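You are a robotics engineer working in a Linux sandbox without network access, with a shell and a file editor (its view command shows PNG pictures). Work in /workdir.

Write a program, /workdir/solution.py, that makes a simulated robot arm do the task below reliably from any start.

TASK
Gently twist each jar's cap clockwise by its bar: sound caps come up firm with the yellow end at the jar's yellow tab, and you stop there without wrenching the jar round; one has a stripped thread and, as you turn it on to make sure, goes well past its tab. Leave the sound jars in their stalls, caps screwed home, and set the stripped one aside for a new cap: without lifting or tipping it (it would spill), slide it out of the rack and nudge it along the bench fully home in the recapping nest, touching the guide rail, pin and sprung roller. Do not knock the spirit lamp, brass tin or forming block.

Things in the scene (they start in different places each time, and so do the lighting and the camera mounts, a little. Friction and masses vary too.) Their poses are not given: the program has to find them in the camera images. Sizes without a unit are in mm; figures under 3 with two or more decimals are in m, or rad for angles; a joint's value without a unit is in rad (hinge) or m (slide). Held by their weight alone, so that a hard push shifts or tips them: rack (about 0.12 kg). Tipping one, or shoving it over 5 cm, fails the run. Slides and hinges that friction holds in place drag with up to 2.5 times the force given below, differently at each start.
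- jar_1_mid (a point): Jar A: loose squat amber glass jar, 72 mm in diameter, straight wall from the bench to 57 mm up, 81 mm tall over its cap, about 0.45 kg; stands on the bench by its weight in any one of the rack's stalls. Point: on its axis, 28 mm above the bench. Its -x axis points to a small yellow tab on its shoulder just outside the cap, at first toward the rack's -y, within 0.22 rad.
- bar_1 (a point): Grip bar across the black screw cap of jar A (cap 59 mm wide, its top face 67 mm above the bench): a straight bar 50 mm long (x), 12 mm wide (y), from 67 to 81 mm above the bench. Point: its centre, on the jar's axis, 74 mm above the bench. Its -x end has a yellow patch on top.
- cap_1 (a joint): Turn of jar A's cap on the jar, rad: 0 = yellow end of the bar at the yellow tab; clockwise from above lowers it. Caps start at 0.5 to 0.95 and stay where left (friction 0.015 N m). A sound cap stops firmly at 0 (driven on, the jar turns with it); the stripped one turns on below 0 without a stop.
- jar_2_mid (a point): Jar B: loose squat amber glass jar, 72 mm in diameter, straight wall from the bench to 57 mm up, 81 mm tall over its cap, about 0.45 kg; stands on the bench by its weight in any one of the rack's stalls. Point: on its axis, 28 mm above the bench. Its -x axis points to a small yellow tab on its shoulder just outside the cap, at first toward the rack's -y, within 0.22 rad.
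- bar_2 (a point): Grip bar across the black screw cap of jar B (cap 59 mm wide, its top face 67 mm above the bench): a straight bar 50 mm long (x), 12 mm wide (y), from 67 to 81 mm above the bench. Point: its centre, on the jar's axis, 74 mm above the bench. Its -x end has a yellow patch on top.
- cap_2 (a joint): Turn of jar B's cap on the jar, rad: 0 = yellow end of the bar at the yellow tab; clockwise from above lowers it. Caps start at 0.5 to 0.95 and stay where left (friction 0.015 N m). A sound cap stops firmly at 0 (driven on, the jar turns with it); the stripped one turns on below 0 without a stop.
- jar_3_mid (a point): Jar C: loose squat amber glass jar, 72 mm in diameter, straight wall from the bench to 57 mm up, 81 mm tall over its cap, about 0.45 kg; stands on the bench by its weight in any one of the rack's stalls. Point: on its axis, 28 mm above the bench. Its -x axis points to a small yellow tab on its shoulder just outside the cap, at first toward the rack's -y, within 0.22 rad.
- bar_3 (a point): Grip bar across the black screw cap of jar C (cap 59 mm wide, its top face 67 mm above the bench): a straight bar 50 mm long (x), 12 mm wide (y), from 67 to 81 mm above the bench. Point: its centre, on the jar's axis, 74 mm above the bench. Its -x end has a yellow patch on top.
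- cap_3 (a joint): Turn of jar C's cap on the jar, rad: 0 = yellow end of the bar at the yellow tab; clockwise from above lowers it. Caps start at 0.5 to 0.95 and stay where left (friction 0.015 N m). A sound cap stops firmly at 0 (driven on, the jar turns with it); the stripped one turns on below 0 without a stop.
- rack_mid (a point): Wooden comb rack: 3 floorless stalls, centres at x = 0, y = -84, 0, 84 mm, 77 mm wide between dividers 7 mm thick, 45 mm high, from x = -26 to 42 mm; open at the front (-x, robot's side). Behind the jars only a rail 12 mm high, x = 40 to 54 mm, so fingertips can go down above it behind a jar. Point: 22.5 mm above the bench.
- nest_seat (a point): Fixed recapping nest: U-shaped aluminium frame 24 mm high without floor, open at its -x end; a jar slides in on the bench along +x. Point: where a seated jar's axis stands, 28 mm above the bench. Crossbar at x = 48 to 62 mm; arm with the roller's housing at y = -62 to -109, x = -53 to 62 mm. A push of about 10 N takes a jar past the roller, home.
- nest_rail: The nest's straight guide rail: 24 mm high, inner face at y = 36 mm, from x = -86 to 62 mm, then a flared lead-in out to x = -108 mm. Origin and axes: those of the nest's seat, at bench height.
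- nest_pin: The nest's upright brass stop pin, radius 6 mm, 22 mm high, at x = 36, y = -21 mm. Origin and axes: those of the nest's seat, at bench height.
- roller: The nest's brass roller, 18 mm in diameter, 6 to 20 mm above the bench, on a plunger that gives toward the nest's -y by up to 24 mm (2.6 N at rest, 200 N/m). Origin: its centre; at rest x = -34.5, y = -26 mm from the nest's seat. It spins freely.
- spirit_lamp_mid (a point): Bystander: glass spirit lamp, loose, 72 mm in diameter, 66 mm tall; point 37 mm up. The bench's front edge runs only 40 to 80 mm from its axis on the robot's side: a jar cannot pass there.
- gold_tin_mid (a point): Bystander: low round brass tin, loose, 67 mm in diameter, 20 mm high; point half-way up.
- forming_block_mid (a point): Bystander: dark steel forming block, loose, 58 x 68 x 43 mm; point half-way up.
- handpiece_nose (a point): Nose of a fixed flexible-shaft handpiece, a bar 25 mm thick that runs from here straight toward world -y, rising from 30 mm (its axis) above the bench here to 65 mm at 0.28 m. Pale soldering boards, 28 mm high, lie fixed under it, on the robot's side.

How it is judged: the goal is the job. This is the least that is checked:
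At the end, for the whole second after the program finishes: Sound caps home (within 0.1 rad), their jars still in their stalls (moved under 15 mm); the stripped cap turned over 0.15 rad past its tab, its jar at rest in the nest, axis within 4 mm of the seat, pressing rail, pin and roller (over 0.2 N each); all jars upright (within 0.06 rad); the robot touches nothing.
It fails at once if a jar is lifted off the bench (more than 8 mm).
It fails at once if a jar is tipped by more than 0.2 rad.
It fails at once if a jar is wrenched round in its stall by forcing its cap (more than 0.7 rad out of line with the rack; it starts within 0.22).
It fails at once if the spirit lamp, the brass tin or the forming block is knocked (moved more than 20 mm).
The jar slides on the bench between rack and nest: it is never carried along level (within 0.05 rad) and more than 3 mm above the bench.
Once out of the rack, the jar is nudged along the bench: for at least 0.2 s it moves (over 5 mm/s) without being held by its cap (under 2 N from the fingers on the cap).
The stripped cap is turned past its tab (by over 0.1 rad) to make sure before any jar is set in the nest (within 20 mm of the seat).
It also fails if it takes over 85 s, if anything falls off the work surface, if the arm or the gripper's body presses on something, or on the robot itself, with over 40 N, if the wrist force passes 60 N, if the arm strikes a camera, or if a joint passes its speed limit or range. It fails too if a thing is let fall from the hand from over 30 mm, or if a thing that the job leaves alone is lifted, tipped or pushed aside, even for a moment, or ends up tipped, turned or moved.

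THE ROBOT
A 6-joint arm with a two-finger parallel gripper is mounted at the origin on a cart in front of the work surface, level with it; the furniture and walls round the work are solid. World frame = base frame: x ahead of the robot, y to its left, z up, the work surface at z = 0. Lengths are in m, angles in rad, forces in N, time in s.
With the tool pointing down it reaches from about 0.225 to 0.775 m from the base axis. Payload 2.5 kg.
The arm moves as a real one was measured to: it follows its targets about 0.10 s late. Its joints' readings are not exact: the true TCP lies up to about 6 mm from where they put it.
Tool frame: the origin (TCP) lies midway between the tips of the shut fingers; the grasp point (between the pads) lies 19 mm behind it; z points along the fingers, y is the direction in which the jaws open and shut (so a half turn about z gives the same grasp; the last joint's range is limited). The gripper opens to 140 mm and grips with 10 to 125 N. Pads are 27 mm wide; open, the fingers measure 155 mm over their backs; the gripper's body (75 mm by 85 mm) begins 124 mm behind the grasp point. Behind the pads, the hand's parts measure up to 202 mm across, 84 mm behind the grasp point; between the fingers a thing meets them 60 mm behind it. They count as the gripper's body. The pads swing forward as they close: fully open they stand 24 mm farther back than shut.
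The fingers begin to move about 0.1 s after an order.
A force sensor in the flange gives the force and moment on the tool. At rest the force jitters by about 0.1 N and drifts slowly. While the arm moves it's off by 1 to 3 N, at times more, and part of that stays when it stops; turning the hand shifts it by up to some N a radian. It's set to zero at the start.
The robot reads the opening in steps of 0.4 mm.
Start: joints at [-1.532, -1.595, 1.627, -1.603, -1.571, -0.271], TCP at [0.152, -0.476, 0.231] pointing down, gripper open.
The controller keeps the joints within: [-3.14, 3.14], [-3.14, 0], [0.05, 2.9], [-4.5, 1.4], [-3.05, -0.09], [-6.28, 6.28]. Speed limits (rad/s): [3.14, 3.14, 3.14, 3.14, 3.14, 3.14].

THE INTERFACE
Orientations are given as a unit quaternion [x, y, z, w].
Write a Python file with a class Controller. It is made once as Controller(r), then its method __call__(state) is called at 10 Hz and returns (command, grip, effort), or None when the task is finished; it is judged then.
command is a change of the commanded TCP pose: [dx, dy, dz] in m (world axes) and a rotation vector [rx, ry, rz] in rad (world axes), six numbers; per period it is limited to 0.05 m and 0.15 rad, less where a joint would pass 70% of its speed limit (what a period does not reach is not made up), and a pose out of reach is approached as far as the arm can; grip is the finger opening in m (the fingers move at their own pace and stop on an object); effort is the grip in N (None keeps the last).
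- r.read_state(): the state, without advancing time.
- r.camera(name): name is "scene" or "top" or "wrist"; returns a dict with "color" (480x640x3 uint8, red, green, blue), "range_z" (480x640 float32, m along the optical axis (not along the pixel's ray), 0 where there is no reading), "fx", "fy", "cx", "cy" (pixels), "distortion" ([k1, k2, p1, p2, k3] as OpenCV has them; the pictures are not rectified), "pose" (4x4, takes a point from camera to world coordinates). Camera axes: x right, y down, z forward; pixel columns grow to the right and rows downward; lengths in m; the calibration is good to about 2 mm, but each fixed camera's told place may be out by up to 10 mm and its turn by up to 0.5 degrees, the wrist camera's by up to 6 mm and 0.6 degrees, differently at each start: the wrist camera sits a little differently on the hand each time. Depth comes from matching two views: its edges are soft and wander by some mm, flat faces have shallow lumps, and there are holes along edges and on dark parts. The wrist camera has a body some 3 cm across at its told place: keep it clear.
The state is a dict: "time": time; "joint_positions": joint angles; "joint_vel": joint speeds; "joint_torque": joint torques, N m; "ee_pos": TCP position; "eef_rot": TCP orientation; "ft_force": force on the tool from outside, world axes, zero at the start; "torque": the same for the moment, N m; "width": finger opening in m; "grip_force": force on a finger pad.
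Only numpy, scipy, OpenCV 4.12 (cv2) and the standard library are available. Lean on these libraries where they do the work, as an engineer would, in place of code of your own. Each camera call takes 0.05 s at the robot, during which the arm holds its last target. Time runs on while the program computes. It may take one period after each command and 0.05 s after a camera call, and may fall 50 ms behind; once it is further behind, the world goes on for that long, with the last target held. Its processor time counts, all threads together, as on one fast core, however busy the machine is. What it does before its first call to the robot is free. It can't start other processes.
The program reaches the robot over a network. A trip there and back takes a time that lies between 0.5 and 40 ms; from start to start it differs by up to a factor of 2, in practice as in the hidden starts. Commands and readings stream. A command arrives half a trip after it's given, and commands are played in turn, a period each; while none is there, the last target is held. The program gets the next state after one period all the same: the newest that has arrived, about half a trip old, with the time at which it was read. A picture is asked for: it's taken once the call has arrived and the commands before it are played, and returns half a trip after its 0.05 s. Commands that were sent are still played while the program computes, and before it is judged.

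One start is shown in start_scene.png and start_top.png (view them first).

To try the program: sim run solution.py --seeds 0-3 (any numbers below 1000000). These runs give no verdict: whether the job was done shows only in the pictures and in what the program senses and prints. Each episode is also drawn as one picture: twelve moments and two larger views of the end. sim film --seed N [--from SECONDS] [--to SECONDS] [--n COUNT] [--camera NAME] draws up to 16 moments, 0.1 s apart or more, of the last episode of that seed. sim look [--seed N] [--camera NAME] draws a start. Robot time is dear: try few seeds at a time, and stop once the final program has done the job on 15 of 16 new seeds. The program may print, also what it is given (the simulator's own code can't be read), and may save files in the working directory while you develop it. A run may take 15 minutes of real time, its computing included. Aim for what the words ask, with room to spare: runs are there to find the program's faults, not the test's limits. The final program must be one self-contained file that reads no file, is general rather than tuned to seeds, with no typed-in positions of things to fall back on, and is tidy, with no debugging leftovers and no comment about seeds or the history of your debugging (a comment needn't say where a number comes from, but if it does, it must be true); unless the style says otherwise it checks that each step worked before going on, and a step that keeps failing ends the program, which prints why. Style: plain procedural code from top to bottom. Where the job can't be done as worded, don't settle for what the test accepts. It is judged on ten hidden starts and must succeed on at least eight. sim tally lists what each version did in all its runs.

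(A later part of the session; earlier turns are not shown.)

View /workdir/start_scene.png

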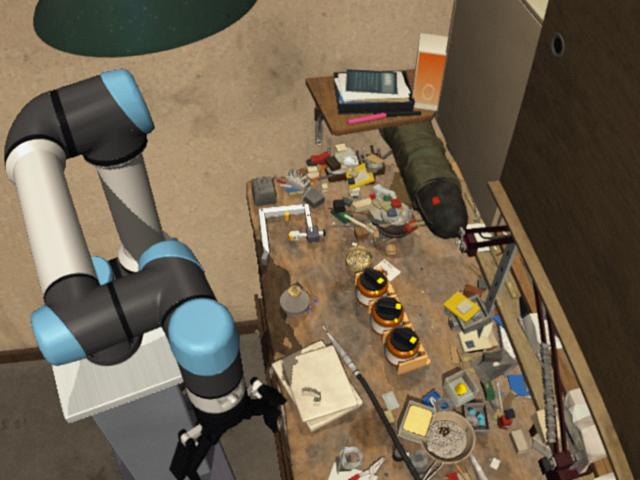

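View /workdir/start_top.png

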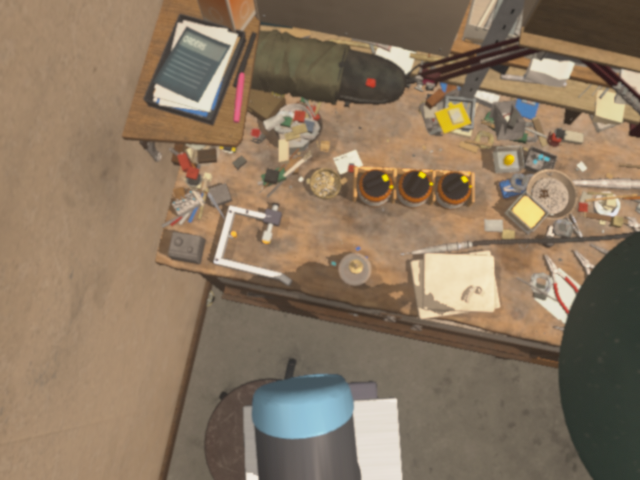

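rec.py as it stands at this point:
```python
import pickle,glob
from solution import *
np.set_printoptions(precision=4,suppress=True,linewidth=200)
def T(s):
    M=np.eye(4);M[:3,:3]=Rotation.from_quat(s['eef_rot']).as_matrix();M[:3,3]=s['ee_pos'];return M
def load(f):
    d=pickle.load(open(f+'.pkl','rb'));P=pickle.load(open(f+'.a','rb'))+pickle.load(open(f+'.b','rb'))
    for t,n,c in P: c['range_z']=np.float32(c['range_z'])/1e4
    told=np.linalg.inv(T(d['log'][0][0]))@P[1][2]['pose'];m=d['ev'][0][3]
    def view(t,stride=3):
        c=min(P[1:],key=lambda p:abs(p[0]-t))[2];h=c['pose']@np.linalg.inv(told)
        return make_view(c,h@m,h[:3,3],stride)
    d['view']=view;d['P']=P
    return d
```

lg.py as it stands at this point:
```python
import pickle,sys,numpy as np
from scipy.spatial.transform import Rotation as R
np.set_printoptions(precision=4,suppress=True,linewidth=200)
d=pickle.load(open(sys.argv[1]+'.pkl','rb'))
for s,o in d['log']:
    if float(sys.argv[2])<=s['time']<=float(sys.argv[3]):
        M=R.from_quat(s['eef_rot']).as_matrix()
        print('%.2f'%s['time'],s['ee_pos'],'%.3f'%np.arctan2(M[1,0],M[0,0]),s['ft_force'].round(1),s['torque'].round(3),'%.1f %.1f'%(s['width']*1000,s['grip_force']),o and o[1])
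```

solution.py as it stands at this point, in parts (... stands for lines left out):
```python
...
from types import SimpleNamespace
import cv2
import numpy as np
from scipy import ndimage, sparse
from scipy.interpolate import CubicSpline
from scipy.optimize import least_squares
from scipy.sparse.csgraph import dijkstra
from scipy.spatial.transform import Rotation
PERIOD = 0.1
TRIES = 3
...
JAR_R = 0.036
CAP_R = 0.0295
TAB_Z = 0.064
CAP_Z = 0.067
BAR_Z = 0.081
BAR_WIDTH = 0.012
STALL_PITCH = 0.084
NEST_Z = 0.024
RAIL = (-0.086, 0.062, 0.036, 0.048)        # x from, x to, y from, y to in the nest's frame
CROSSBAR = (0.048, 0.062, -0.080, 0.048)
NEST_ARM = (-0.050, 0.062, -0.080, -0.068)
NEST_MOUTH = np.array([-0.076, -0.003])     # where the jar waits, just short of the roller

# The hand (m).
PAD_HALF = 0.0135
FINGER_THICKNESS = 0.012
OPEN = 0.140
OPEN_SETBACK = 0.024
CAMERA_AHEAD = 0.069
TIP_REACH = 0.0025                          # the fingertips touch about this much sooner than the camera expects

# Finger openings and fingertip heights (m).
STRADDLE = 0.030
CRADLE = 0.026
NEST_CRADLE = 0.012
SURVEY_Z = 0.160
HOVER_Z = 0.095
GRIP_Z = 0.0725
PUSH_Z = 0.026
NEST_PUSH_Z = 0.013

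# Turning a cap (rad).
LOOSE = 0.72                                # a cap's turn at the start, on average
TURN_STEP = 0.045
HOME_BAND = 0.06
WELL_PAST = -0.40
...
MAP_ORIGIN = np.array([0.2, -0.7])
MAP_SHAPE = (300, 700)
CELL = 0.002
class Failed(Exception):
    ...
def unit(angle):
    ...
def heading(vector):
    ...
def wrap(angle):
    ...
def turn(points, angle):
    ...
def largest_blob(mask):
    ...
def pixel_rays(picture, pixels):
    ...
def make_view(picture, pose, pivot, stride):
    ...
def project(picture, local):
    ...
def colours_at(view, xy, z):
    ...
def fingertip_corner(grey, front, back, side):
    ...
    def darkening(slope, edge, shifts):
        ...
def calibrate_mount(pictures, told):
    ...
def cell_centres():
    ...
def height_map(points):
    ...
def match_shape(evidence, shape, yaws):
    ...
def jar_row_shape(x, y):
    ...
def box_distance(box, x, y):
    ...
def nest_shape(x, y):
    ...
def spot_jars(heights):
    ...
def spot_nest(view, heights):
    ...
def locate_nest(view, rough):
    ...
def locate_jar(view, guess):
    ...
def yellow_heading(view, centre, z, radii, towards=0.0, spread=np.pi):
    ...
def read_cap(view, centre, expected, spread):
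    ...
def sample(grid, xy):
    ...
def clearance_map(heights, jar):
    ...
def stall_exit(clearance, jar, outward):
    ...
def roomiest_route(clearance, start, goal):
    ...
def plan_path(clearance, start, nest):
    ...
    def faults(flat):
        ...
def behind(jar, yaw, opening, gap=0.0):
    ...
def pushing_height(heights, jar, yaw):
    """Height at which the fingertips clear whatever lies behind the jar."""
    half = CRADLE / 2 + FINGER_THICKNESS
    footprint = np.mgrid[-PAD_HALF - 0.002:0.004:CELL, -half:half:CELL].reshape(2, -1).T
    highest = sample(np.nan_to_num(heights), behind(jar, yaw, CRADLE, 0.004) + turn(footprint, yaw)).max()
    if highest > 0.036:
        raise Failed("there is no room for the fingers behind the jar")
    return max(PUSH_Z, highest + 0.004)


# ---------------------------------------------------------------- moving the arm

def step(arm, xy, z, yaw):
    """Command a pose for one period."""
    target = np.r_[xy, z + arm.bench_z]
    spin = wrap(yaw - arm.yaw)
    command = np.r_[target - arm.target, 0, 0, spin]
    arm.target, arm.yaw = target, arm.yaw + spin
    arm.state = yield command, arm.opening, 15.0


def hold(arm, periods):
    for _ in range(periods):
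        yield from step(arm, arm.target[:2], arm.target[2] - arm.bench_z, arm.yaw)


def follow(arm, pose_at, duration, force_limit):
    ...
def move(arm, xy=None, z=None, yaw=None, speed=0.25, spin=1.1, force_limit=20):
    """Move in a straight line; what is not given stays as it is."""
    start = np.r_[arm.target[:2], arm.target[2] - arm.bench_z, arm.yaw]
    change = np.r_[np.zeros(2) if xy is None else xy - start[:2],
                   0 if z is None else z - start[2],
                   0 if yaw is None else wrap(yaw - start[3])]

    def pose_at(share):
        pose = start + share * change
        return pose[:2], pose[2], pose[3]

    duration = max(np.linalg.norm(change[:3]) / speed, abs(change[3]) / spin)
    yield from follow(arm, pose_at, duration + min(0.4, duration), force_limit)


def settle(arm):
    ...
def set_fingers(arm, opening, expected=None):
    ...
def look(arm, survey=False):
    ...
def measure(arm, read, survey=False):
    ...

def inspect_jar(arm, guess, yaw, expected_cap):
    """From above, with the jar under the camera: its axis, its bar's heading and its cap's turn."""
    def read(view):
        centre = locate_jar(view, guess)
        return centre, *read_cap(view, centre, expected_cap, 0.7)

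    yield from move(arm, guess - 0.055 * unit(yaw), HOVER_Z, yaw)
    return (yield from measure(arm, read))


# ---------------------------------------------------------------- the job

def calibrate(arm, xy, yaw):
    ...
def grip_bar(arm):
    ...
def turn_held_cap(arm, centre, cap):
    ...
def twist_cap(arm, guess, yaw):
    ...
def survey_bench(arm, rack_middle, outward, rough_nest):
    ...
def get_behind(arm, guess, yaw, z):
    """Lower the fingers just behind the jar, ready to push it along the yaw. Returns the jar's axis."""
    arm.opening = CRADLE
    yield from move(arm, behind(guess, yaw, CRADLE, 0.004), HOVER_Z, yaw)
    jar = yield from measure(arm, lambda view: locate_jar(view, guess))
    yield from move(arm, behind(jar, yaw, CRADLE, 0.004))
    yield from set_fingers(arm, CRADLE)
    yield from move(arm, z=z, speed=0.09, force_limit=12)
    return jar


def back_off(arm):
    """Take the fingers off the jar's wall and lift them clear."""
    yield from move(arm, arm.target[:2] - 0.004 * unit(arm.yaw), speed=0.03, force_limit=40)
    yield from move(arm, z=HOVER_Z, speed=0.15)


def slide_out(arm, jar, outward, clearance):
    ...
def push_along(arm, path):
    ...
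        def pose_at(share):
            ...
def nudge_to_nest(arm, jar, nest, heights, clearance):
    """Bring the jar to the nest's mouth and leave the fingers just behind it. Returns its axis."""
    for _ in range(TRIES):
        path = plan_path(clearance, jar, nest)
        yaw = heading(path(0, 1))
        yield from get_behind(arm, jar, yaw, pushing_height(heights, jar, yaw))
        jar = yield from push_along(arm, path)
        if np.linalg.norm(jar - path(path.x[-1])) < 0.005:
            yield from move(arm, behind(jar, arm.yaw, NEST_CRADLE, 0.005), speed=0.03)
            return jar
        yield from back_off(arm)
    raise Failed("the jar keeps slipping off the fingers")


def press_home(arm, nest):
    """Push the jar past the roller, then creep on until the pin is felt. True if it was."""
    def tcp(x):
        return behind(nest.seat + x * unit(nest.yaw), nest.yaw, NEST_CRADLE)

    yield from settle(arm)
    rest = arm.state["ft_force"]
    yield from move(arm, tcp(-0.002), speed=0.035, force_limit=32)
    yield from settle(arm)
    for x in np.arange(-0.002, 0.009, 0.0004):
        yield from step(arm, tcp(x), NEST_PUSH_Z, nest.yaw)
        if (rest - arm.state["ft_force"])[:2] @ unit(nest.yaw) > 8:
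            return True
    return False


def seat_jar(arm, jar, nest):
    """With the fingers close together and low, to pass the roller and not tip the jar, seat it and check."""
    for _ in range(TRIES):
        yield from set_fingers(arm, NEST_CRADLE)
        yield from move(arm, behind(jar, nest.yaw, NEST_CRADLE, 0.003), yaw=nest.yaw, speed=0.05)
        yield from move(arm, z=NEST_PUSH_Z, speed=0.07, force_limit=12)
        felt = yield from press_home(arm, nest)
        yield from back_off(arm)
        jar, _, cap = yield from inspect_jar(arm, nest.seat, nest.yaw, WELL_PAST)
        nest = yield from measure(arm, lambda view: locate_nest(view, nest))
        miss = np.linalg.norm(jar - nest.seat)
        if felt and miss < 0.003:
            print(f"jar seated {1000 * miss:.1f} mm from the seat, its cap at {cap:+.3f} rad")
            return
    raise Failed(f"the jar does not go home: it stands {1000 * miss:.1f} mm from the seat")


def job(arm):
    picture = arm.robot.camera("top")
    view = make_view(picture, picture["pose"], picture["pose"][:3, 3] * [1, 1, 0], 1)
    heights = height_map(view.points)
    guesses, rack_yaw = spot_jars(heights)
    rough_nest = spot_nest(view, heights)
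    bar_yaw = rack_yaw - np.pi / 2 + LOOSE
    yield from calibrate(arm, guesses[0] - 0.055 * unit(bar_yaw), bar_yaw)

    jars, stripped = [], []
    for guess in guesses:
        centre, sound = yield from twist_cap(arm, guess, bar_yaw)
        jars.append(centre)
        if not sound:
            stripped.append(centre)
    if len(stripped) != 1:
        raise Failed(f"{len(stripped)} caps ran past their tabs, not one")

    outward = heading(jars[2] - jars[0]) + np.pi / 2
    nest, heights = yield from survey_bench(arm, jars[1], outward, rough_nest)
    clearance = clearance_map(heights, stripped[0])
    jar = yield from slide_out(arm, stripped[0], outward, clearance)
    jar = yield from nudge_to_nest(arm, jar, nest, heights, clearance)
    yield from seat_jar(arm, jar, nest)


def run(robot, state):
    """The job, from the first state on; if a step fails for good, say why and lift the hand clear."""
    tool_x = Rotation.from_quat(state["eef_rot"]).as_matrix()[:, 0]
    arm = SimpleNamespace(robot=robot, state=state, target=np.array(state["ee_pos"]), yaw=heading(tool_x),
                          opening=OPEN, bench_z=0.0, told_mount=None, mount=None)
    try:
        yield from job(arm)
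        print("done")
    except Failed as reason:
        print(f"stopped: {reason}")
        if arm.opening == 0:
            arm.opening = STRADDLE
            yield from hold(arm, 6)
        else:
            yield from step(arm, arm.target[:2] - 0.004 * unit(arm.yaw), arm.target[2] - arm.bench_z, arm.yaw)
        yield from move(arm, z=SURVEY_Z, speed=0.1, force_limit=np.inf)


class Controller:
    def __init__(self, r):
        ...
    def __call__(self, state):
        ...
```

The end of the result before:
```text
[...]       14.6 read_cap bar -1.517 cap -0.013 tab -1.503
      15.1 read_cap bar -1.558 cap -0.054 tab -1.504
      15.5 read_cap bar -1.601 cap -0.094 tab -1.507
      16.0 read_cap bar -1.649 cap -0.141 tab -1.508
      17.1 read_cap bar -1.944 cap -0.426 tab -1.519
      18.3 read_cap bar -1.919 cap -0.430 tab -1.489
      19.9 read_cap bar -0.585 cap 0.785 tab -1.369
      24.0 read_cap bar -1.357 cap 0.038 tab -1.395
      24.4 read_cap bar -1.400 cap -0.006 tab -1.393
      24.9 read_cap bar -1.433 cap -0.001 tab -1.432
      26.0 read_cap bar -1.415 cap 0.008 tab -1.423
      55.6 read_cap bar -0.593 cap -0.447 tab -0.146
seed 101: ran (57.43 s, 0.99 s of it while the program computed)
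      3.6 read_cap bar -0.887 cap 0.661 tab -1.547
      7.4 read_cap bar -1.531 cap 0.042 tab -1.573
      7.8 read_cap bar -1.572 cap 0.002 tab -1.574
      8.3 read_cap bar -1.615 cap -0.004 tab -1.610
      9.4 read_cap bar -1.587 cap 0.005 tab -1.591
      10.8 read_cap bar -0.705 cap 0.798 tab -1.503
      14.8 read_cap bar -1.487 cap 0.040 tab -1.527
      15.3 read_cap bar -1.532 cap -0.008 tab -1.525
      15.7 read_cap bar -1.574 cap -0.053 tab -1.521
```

```bash
cd /workdir; cat > t10.py <<'E'
from rec import *
ims=[]
for f in sorted(glob.glob('d/r*.pkl')):
    d=load(f[:-4]);L=d['log'];t=np.array([s['time'] for s,o in L]);tq=np.array([s['torque'] for s,o in L]);F=np.array([s['ft_force'] for s,o in L])
    im=np.full((260,1800,3),255,'u1')
    for y,col,sc in((np.linalg.norm(tq[:,:2],axis=1)/.3,(0,0,255),10),(F[:,2],(255,0,0),10),(np.array([s['ee_pos'][2] for s,o in L]),(0,160,0),1000)):
        cv2.polylines(im,[np.int32(np.c_[t*30,220-y*sc])],False,col)
    for k in range(0,25,5): cv2.line(im,(0,220-10*k),(1800,220-10*k),(200,200,200))
    cv2.putText(im,f,(5,15),0,.5,0);ims.append(im)
cv2.imwrite('m.png',np.vstack(ims))
E
python3 t10.py; sim film --seed 119 --from 44 --to 52 --n 16 --camera top
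```

View /workdir/m.png

View /workdir/pics/film_24_119.png

```text
picture: /workdir/pics/part_3_119.png
```

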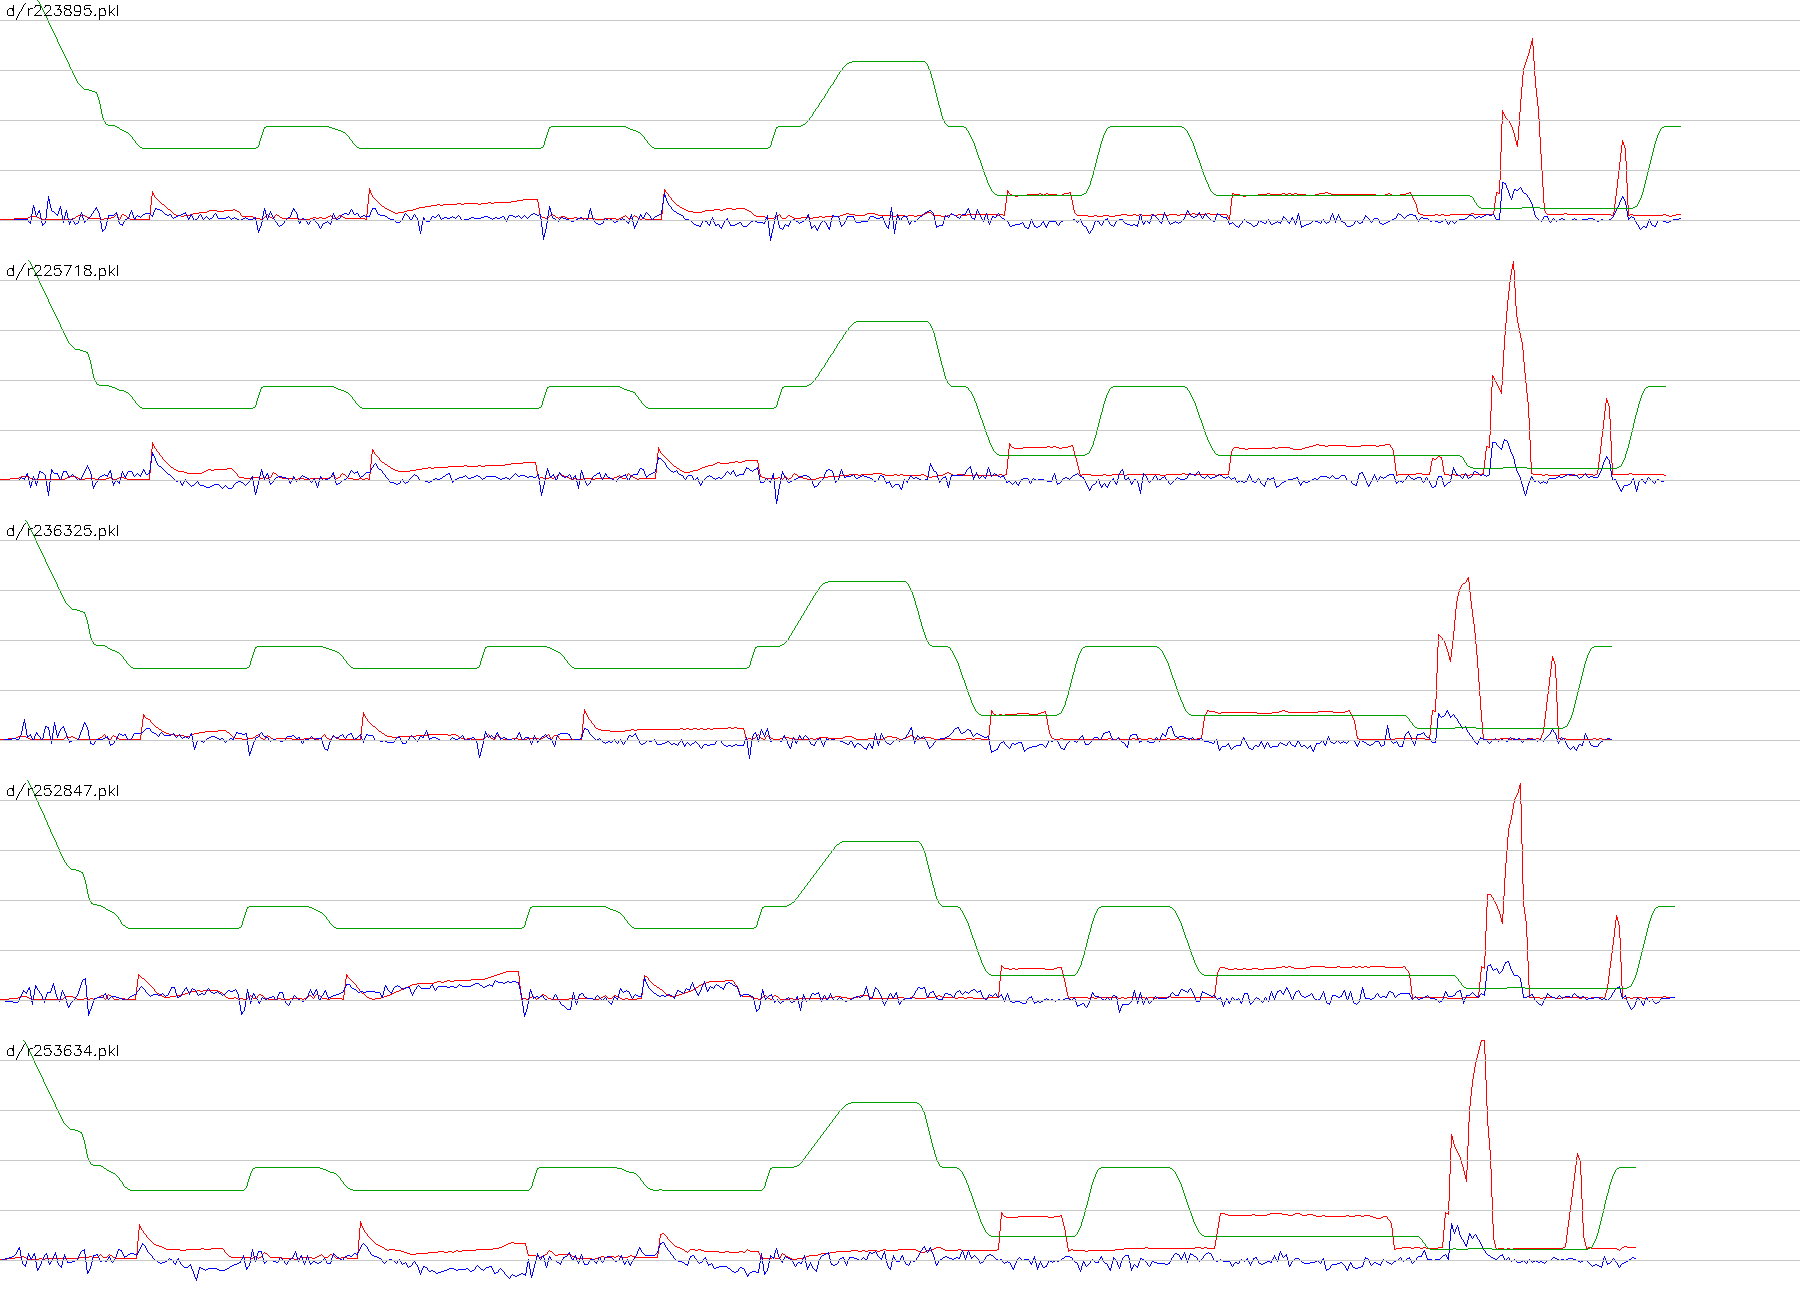

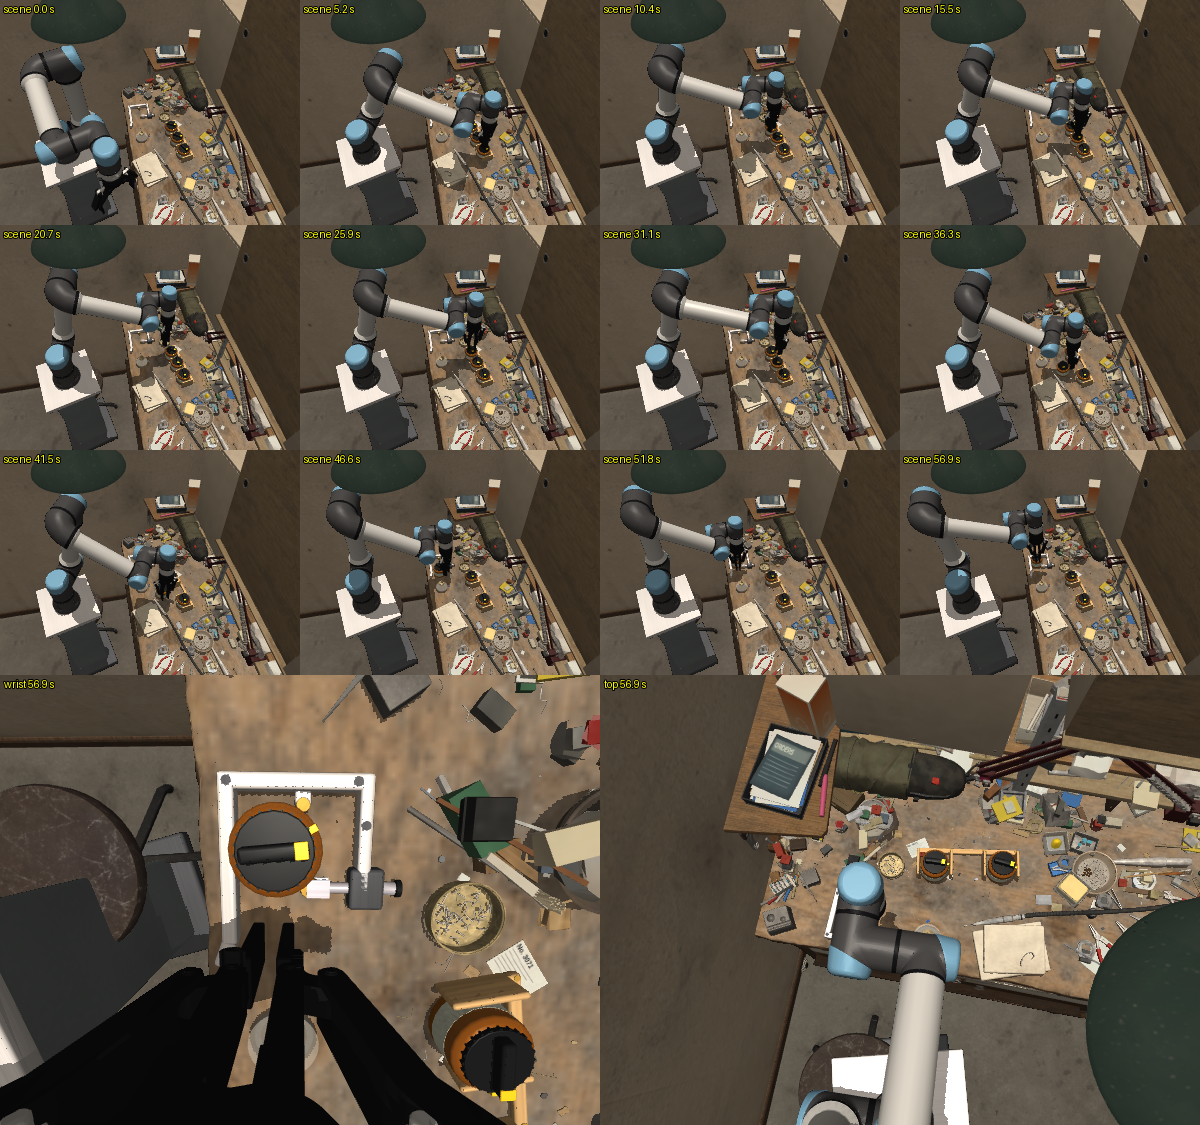

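```bash
cd /workdir; python3 lg.py d/r225718 47.4 48.3; python3 - <<'E'
s=open('solution.py').read()
def rep(a,b):
    global s
    assert s.count(a)==1,a
    s=s.replace(a,b)
rep('''    """Bring the jar to the nest's mouth and leave the fingers just behind it. Returns its axis."""''','''    """Bring the jar to the nest's mouth; the fingers stay behind it. Returns its axis."""''')
rep('''            yield from move(arm, behind(jar, arm.yaw, NEST_CRADLE, 0.005), speed=0.03)
''','')
a=s.index('def press_home(');b=s.index('        felt = yield from press_home')
s=s[:a]+'''def swing_round(arm, jar, yaw):
    """Take the fingers round the jar, just clear of its wall, until they would push it along the yaw."""
    yield from move(arm, behind(jar, arm.yaw, CRADLE, GAP), speed=0.05)
    z, first, change = height(arm), arm.yaw, wrap(yaw - arm.yaw)

    def pose_at(share):
        return behind(jar, first + share * change, CRADLE, GAP), z, first + share * change

    yield from follow(arm, pose_at, abs(change) + 0.2, force_limit=12)


def press_home(arm, nest):
    """Push the jar past the roller, then creep on until the pin is felt. True if it was."""
    def tcp(x, y, opening):
        return behind(nest.seat + turn([x, y], nest.yaw), nest.yaw, opening)

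    yield from settle(arm)
    rest = arm.state["ft_force"]
    # Off centre, so that the finger on the rail's side does the pushing and does not wedge the jar against the rail.
    yield from move(arm, tcp(-0.018, -0.003, CRADLE), speed=0.035, force_limit=30)
    # The fingers close up to fit between rail and roller.
    yield from set_fingers(arm, NEST_CRADLE)
    yield from move(arm, tcp(-0.002, 0, NEST_CRADLE), speed=0.03, force_limit=30)
    yield from settle(arm)
    for x in np.arange(-0.002, 0.009, 0.0004):
        yield from step(arm, tcp(x, 0, NEST_CRADLE), NEST_PUSH_Z, nest.yaw)
        if (rest - arm.state["ft_force"])[:2] @ unit(nest.yaw) > 8:
            return True
    return False


def seat_jar(arm, jar, nest):
    """Push the jar home from the nest's mouth, low down so that it does not tip, and check that it sits."""
    for _ in range(TRIES):
        yield from swing_round(arm, jar, nest.yaw)
        yield from set_fingers(arm, CRADLE)
        yield from move(arm, z=NEST_PUSH_Z, speed=0.07, force_limit=12)
'''+s[b:]
rep('''            return
    raise Failed(f"the jar does not go home''','''            return
        jar = nest.seat + turn(NEST_MOUTH, nest.yaw)
    raise Failed(f"the jar does not go home''')
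rep("SURVEY_Z = 0.160","GAP = 0.004\nSURVEY_Z = 0.160")
rep("# Finger openings and fingertip heights (m).","# Finger openings, the gap kept to a jar that is not being pushed, and fingertip heights (m).")
s=s.replace("CRADLE, 0.004)","CRADLE, GAP)").replace("- 0.004 * unit(arm.yaw)","- GAP * unit(arm.yaw)").replace("arm.target[2] - arm.bench_z","height(arm)")
rep('''def step(arm, xy, z, yaw):''','''def height(arm):
    return arm.target[2] - arm.bench_z


def step(arm, xy, z, yaw):''')
rep('''        if arm.opening == 0:''','''        if arm.opening == 0:''')
s=s.replace("guess - 0.055 * unit(yaw)","guess - INSPECT_AHEAD * unit(yaw)").replace("guesses[0] - 0.055 *","guesses[0] - INSPECT_AHEAD *")
rep("CAMERA_AHEAD = 0.069\n","CAMERA_AHEAD = 0.069\nINSPECT_AHEAD = 0.055                       # a cap this far ahead of the TCP is under the camera, clear of the fingers\n")
open('solution.py','w').write(s)
E
rm d/r*; cat solution.py wrapper.txt > dev.py; sim run dev.py --seeds 119,117,111 | grep -e ^seed -e peaks -e seated -e done -e stopped; python3 t10.py
```

View /workdir/m.png

```text
47.46 [ 0.4854 -0.0274  0.0247] 2.188 [-8.1 -1.7 -0.2] [ 0.011 -0.176 -0.162] 12.1 0.0 0.012
47.56 [ 0.4823 -0.0279  0.0247] 2.127 [-7.7 -1.   0.3] [ 0.016 -0.165 -0.153] 12.1 0.0 0.012
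47.66 [ 0.4782 -0.0286  0.0247] 2.046 [-8.5 -0.6 -0.1] [ 0.02  -0.165 -0.141] 12.1 0.0 0.012
47.76 [ 0.4737 -0.0295  0.0248] 1.955 [-6.7 -1.5 -0.7] [-0.402 -0.511 -0.145] 12.1 0.7 0.012
47.86 [ 0.469  -0.0304  0.0248] 1.862 [-6.3 -1.  -0.7] [-0.433 -0.435 -0.145] 12.1 0.7 0.012
47.96 [ 0.4644 -0.0312  0.0248] 1.768 [-6.5 -1.   0.4] [-0.45  -0.538 -0.148] 12.1 0.8 0.012
48.06 [ 0.4597 -0.032   0.0248] 1.675 [-7.2 -0.5  0.4] [-0.47  -0.467 -0.137] 12.1 0.7 0.012
48.16 [ 0.4549 -0.0327  0.0248] 1.581 [-7.6  1.5 -0.6] [-0.042 -0.154 -0.141] 12.1 0.0 0.012
48.26 [ 0.4503 -0.0334  0.0247] 1.491 [-6.7  1.  -0.3] [-0.046 -0.144 -0.117] 12.1 0.0 0.012
seed 119: ran (56.78 s, 0.65 s of it while the program computed)
  peaks (forces smoothed over 0.04 s; joint_speed as a share of its limit): {'wrist_N': 12.25, 'joint_speed': 0.39}
    jar seated 1.8 mm from the seat, its cap at -0.439 rad
    done
seed 117: ran (56.68 s, 0.5 s of it while the program computed)
  peaks (forces smoothed over 0.04 s; joint_speed as a share of its limit): {'wrist_N': 11.07, 'joint_speed': 0.4}
    jar seated 1.6 mm from the seat, its cap at -0.447 rad
    done
seed 111: ran (56.93 s, 0.58 s of it while the program computed)
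  peaks (forces smoothed over 0.04 s; joint_speed as a share of its limit): {'wrist_N': 11.12, 'joint_speed': 0.4}
    jar seated 1.9 mm from the seat, its cap at -0.451 rad
    done
seed 111 drawn, picture: /workdir/pics/film_27_111.png
seed 117 drawn, picture: /workdir/pics/film_27_117.png
seed 119 drawn, picture: /workdir/pics/film_27_119.png
```

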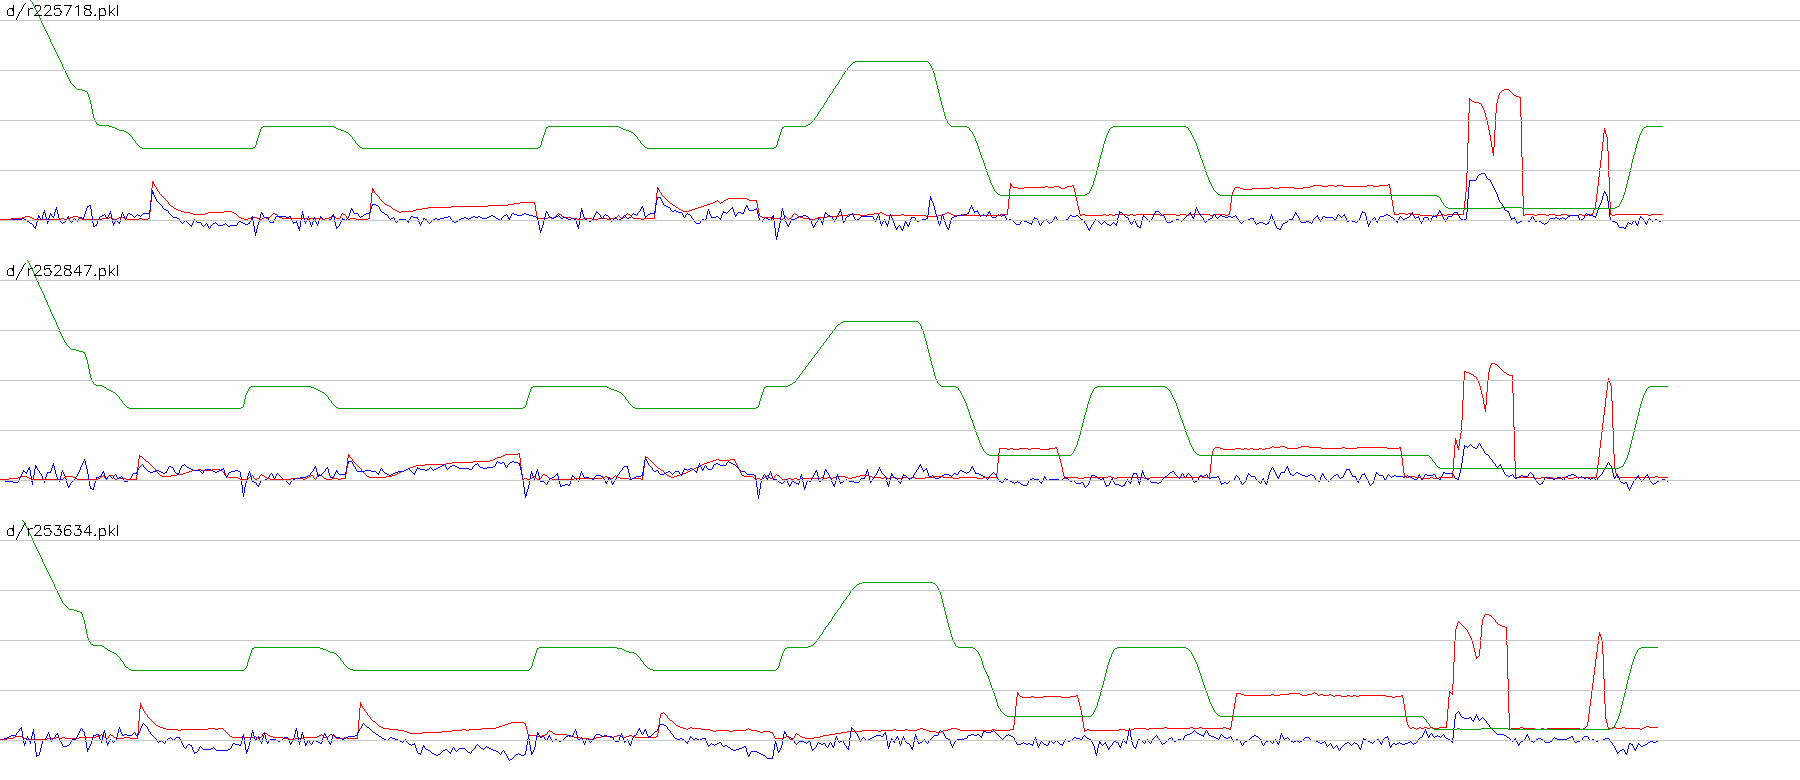

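```bash
cd /workdir; python3 lg.py d/r225718 48.7 51.4; sim film --seed 119 --from 49 --to 52 --n 16 --camera wrist
```

View /workdir/pics/part_4_119.png

```text
48.77 [ 0.4424 -0.0298  0.0117] 1.311 [-8.3  2.7 -0. ] [-0.075 -0.151 -0.123] 26.1 0.0 0.026
48.88 [ 0.443  -0.0272  0.0117] 1.311 [-9.3 -0.7  0.2] [-0.973  0.175 -0.112] 26.1 1.5 0.026
48.98 [ 0.4437 -0.0248  0.0118] 1.311 [-13.8  -8.1   3.9] [-3.247  1.684 -0.058] 26.1 5.4 0.026
49.08 [ 0.4444 -0.0215  0.0118] 1.311 [-14.5  -7.6   3.9] [-2.972  1.948 -0.033] 26.1 5.5 0.026
49.17 [ 0.4451 -0.0181  0.0117] 1.311 [-15.2  -6.9   3.9] [-2.794  2.169  0.024] 26.1 5.6 0.026
49.27 [ 0.4459 -0.0147  0.0117] 1.311 [-15.7  -6.8   4.4] [-2.665  2.319  0.034] 26.1 5.6 0.026
49.38 [ 0.4467 -0.0113  0.0117] 1.311 [-15.9  -5.8   4.7] [-2.513  2.402  0.065] 26.1 5.5 0.026
49.48 [ 0.4476 -0.0078  0.0117] 1.311 [-16.3  -5.1   4.6] [-2.312  2.284  0.051] 26.1 5.2 0.026
49.58 [ 0.4485 -0.0044  0.0117] 1.311 [-15.1  -4.2   4.1] [-2.042  2.083  0.035] 26.1 4.7 0.026
49.67 [ 0.4494 -0.0009  0.0117] 1.311 [-14.2  -3.4   4. ] [-1.708  1.787  0.025] 26.1 3.9 0.026
49.77 [0.4503 0.0026 0.0117] 1.311 [-12.9  -1.4   3.3] [-1.306  1.423 -0.011] 26.1 3.0 0.026
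49.88 [0.4515 0.0053 0.0119] 1.311 [-10.5  -8.3   2.7] [-3.412  0.536 -0.027] 26.1 5.2 0.026
49.98 [0.4526 0.0084 0.012 ] 1.311 [-9.6 -9.7  1.8] [-3.8    0.244 -0.01 ] 26.1 5.5 0.026
50.08 [0.4535 0.0116 0.012 ] 1.311 [ -8.9 -10.    1.5] [-3.887  0.001 -0.02 ] 26.1 5.4 0.026
50.17 [0.4544 0.0149 0.012 ] 1.311 [ -7.8 -10.2   1. ] [-3.912 -0.212 -0.032] 26.1 5.3 0.026
50.27 [0.4553 0.0182 0.0121] 1.311 [-7.3 -9.2  0.8] [-3.886 -0.415 -0.069] 26.1 5.1 0.026
50.38 [0.456  0.021  0.0121] 1.311 [-6.6 -8.9  0. ] [-3.79  -0.591 -0.054] 26.1 4.9 0.026
50.48 [0.4566 0.023  0.0121] 1.311 [-6.3 -9.   0.3] [-3.68  -0.684 -0.056] 26.1 4.7 0.026
50.58 [0.4569 0.0242 0.0121] 1.311 [-6.  -8.6 -0.3] [-3.623 -0.747 -0.08 ] 26.1 4.5 0.012
50.67 [0.457  0.0247 0.012 ] 1.311 [-6.  -8.6 -0.2] [-3.599 -0.771 -0.073] 26.1 4.5 0.012
50.77 [0.4566 0.0261 0.0117] 1.311 [-8.1  2.2 -0. ] [-0.032 -0.128 -0.102] 12.1 0.0 0.012
50.88 [0.4566 0.0263 0.0117] 1.311 [-7.9  1.7 -0. ] [-0.063 -0.146 -0.107] 12.1 0.0 0.012
50.98 [0.4566 0.0269 0.0117] 1.311 [-7.8  1.7 -0.2] [-0.039 -0.154 -0.075] 12.1 0.0 0.012
51.08 [0.4567 0.0281 0.0117] 1.311 [-8.2  2.   0.3] [-0.06  -0.148 -0.104] 12.1 0.0 0.012
51.17 [0.4568 0.0301 0.0117] 1.311 [-8.4  2.  -0.1] [-0.04  -0.142 -0.113] 12.1 0.0 0.012
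51.27 [0.4569 0.0325 0.0117] 1.311 [-8.1  2.4 -0.1] [-0.052 -0.147 -0.113] 12.1 0.0 0.012
51.38 [0.457  0.0348 0.0117] 1.311 [-7.9  2.  -0.2] [-0.044 -0.144 -0.105] 12.1 0.0 0.012
picture: /workdir/pics/part_4_119.png
```

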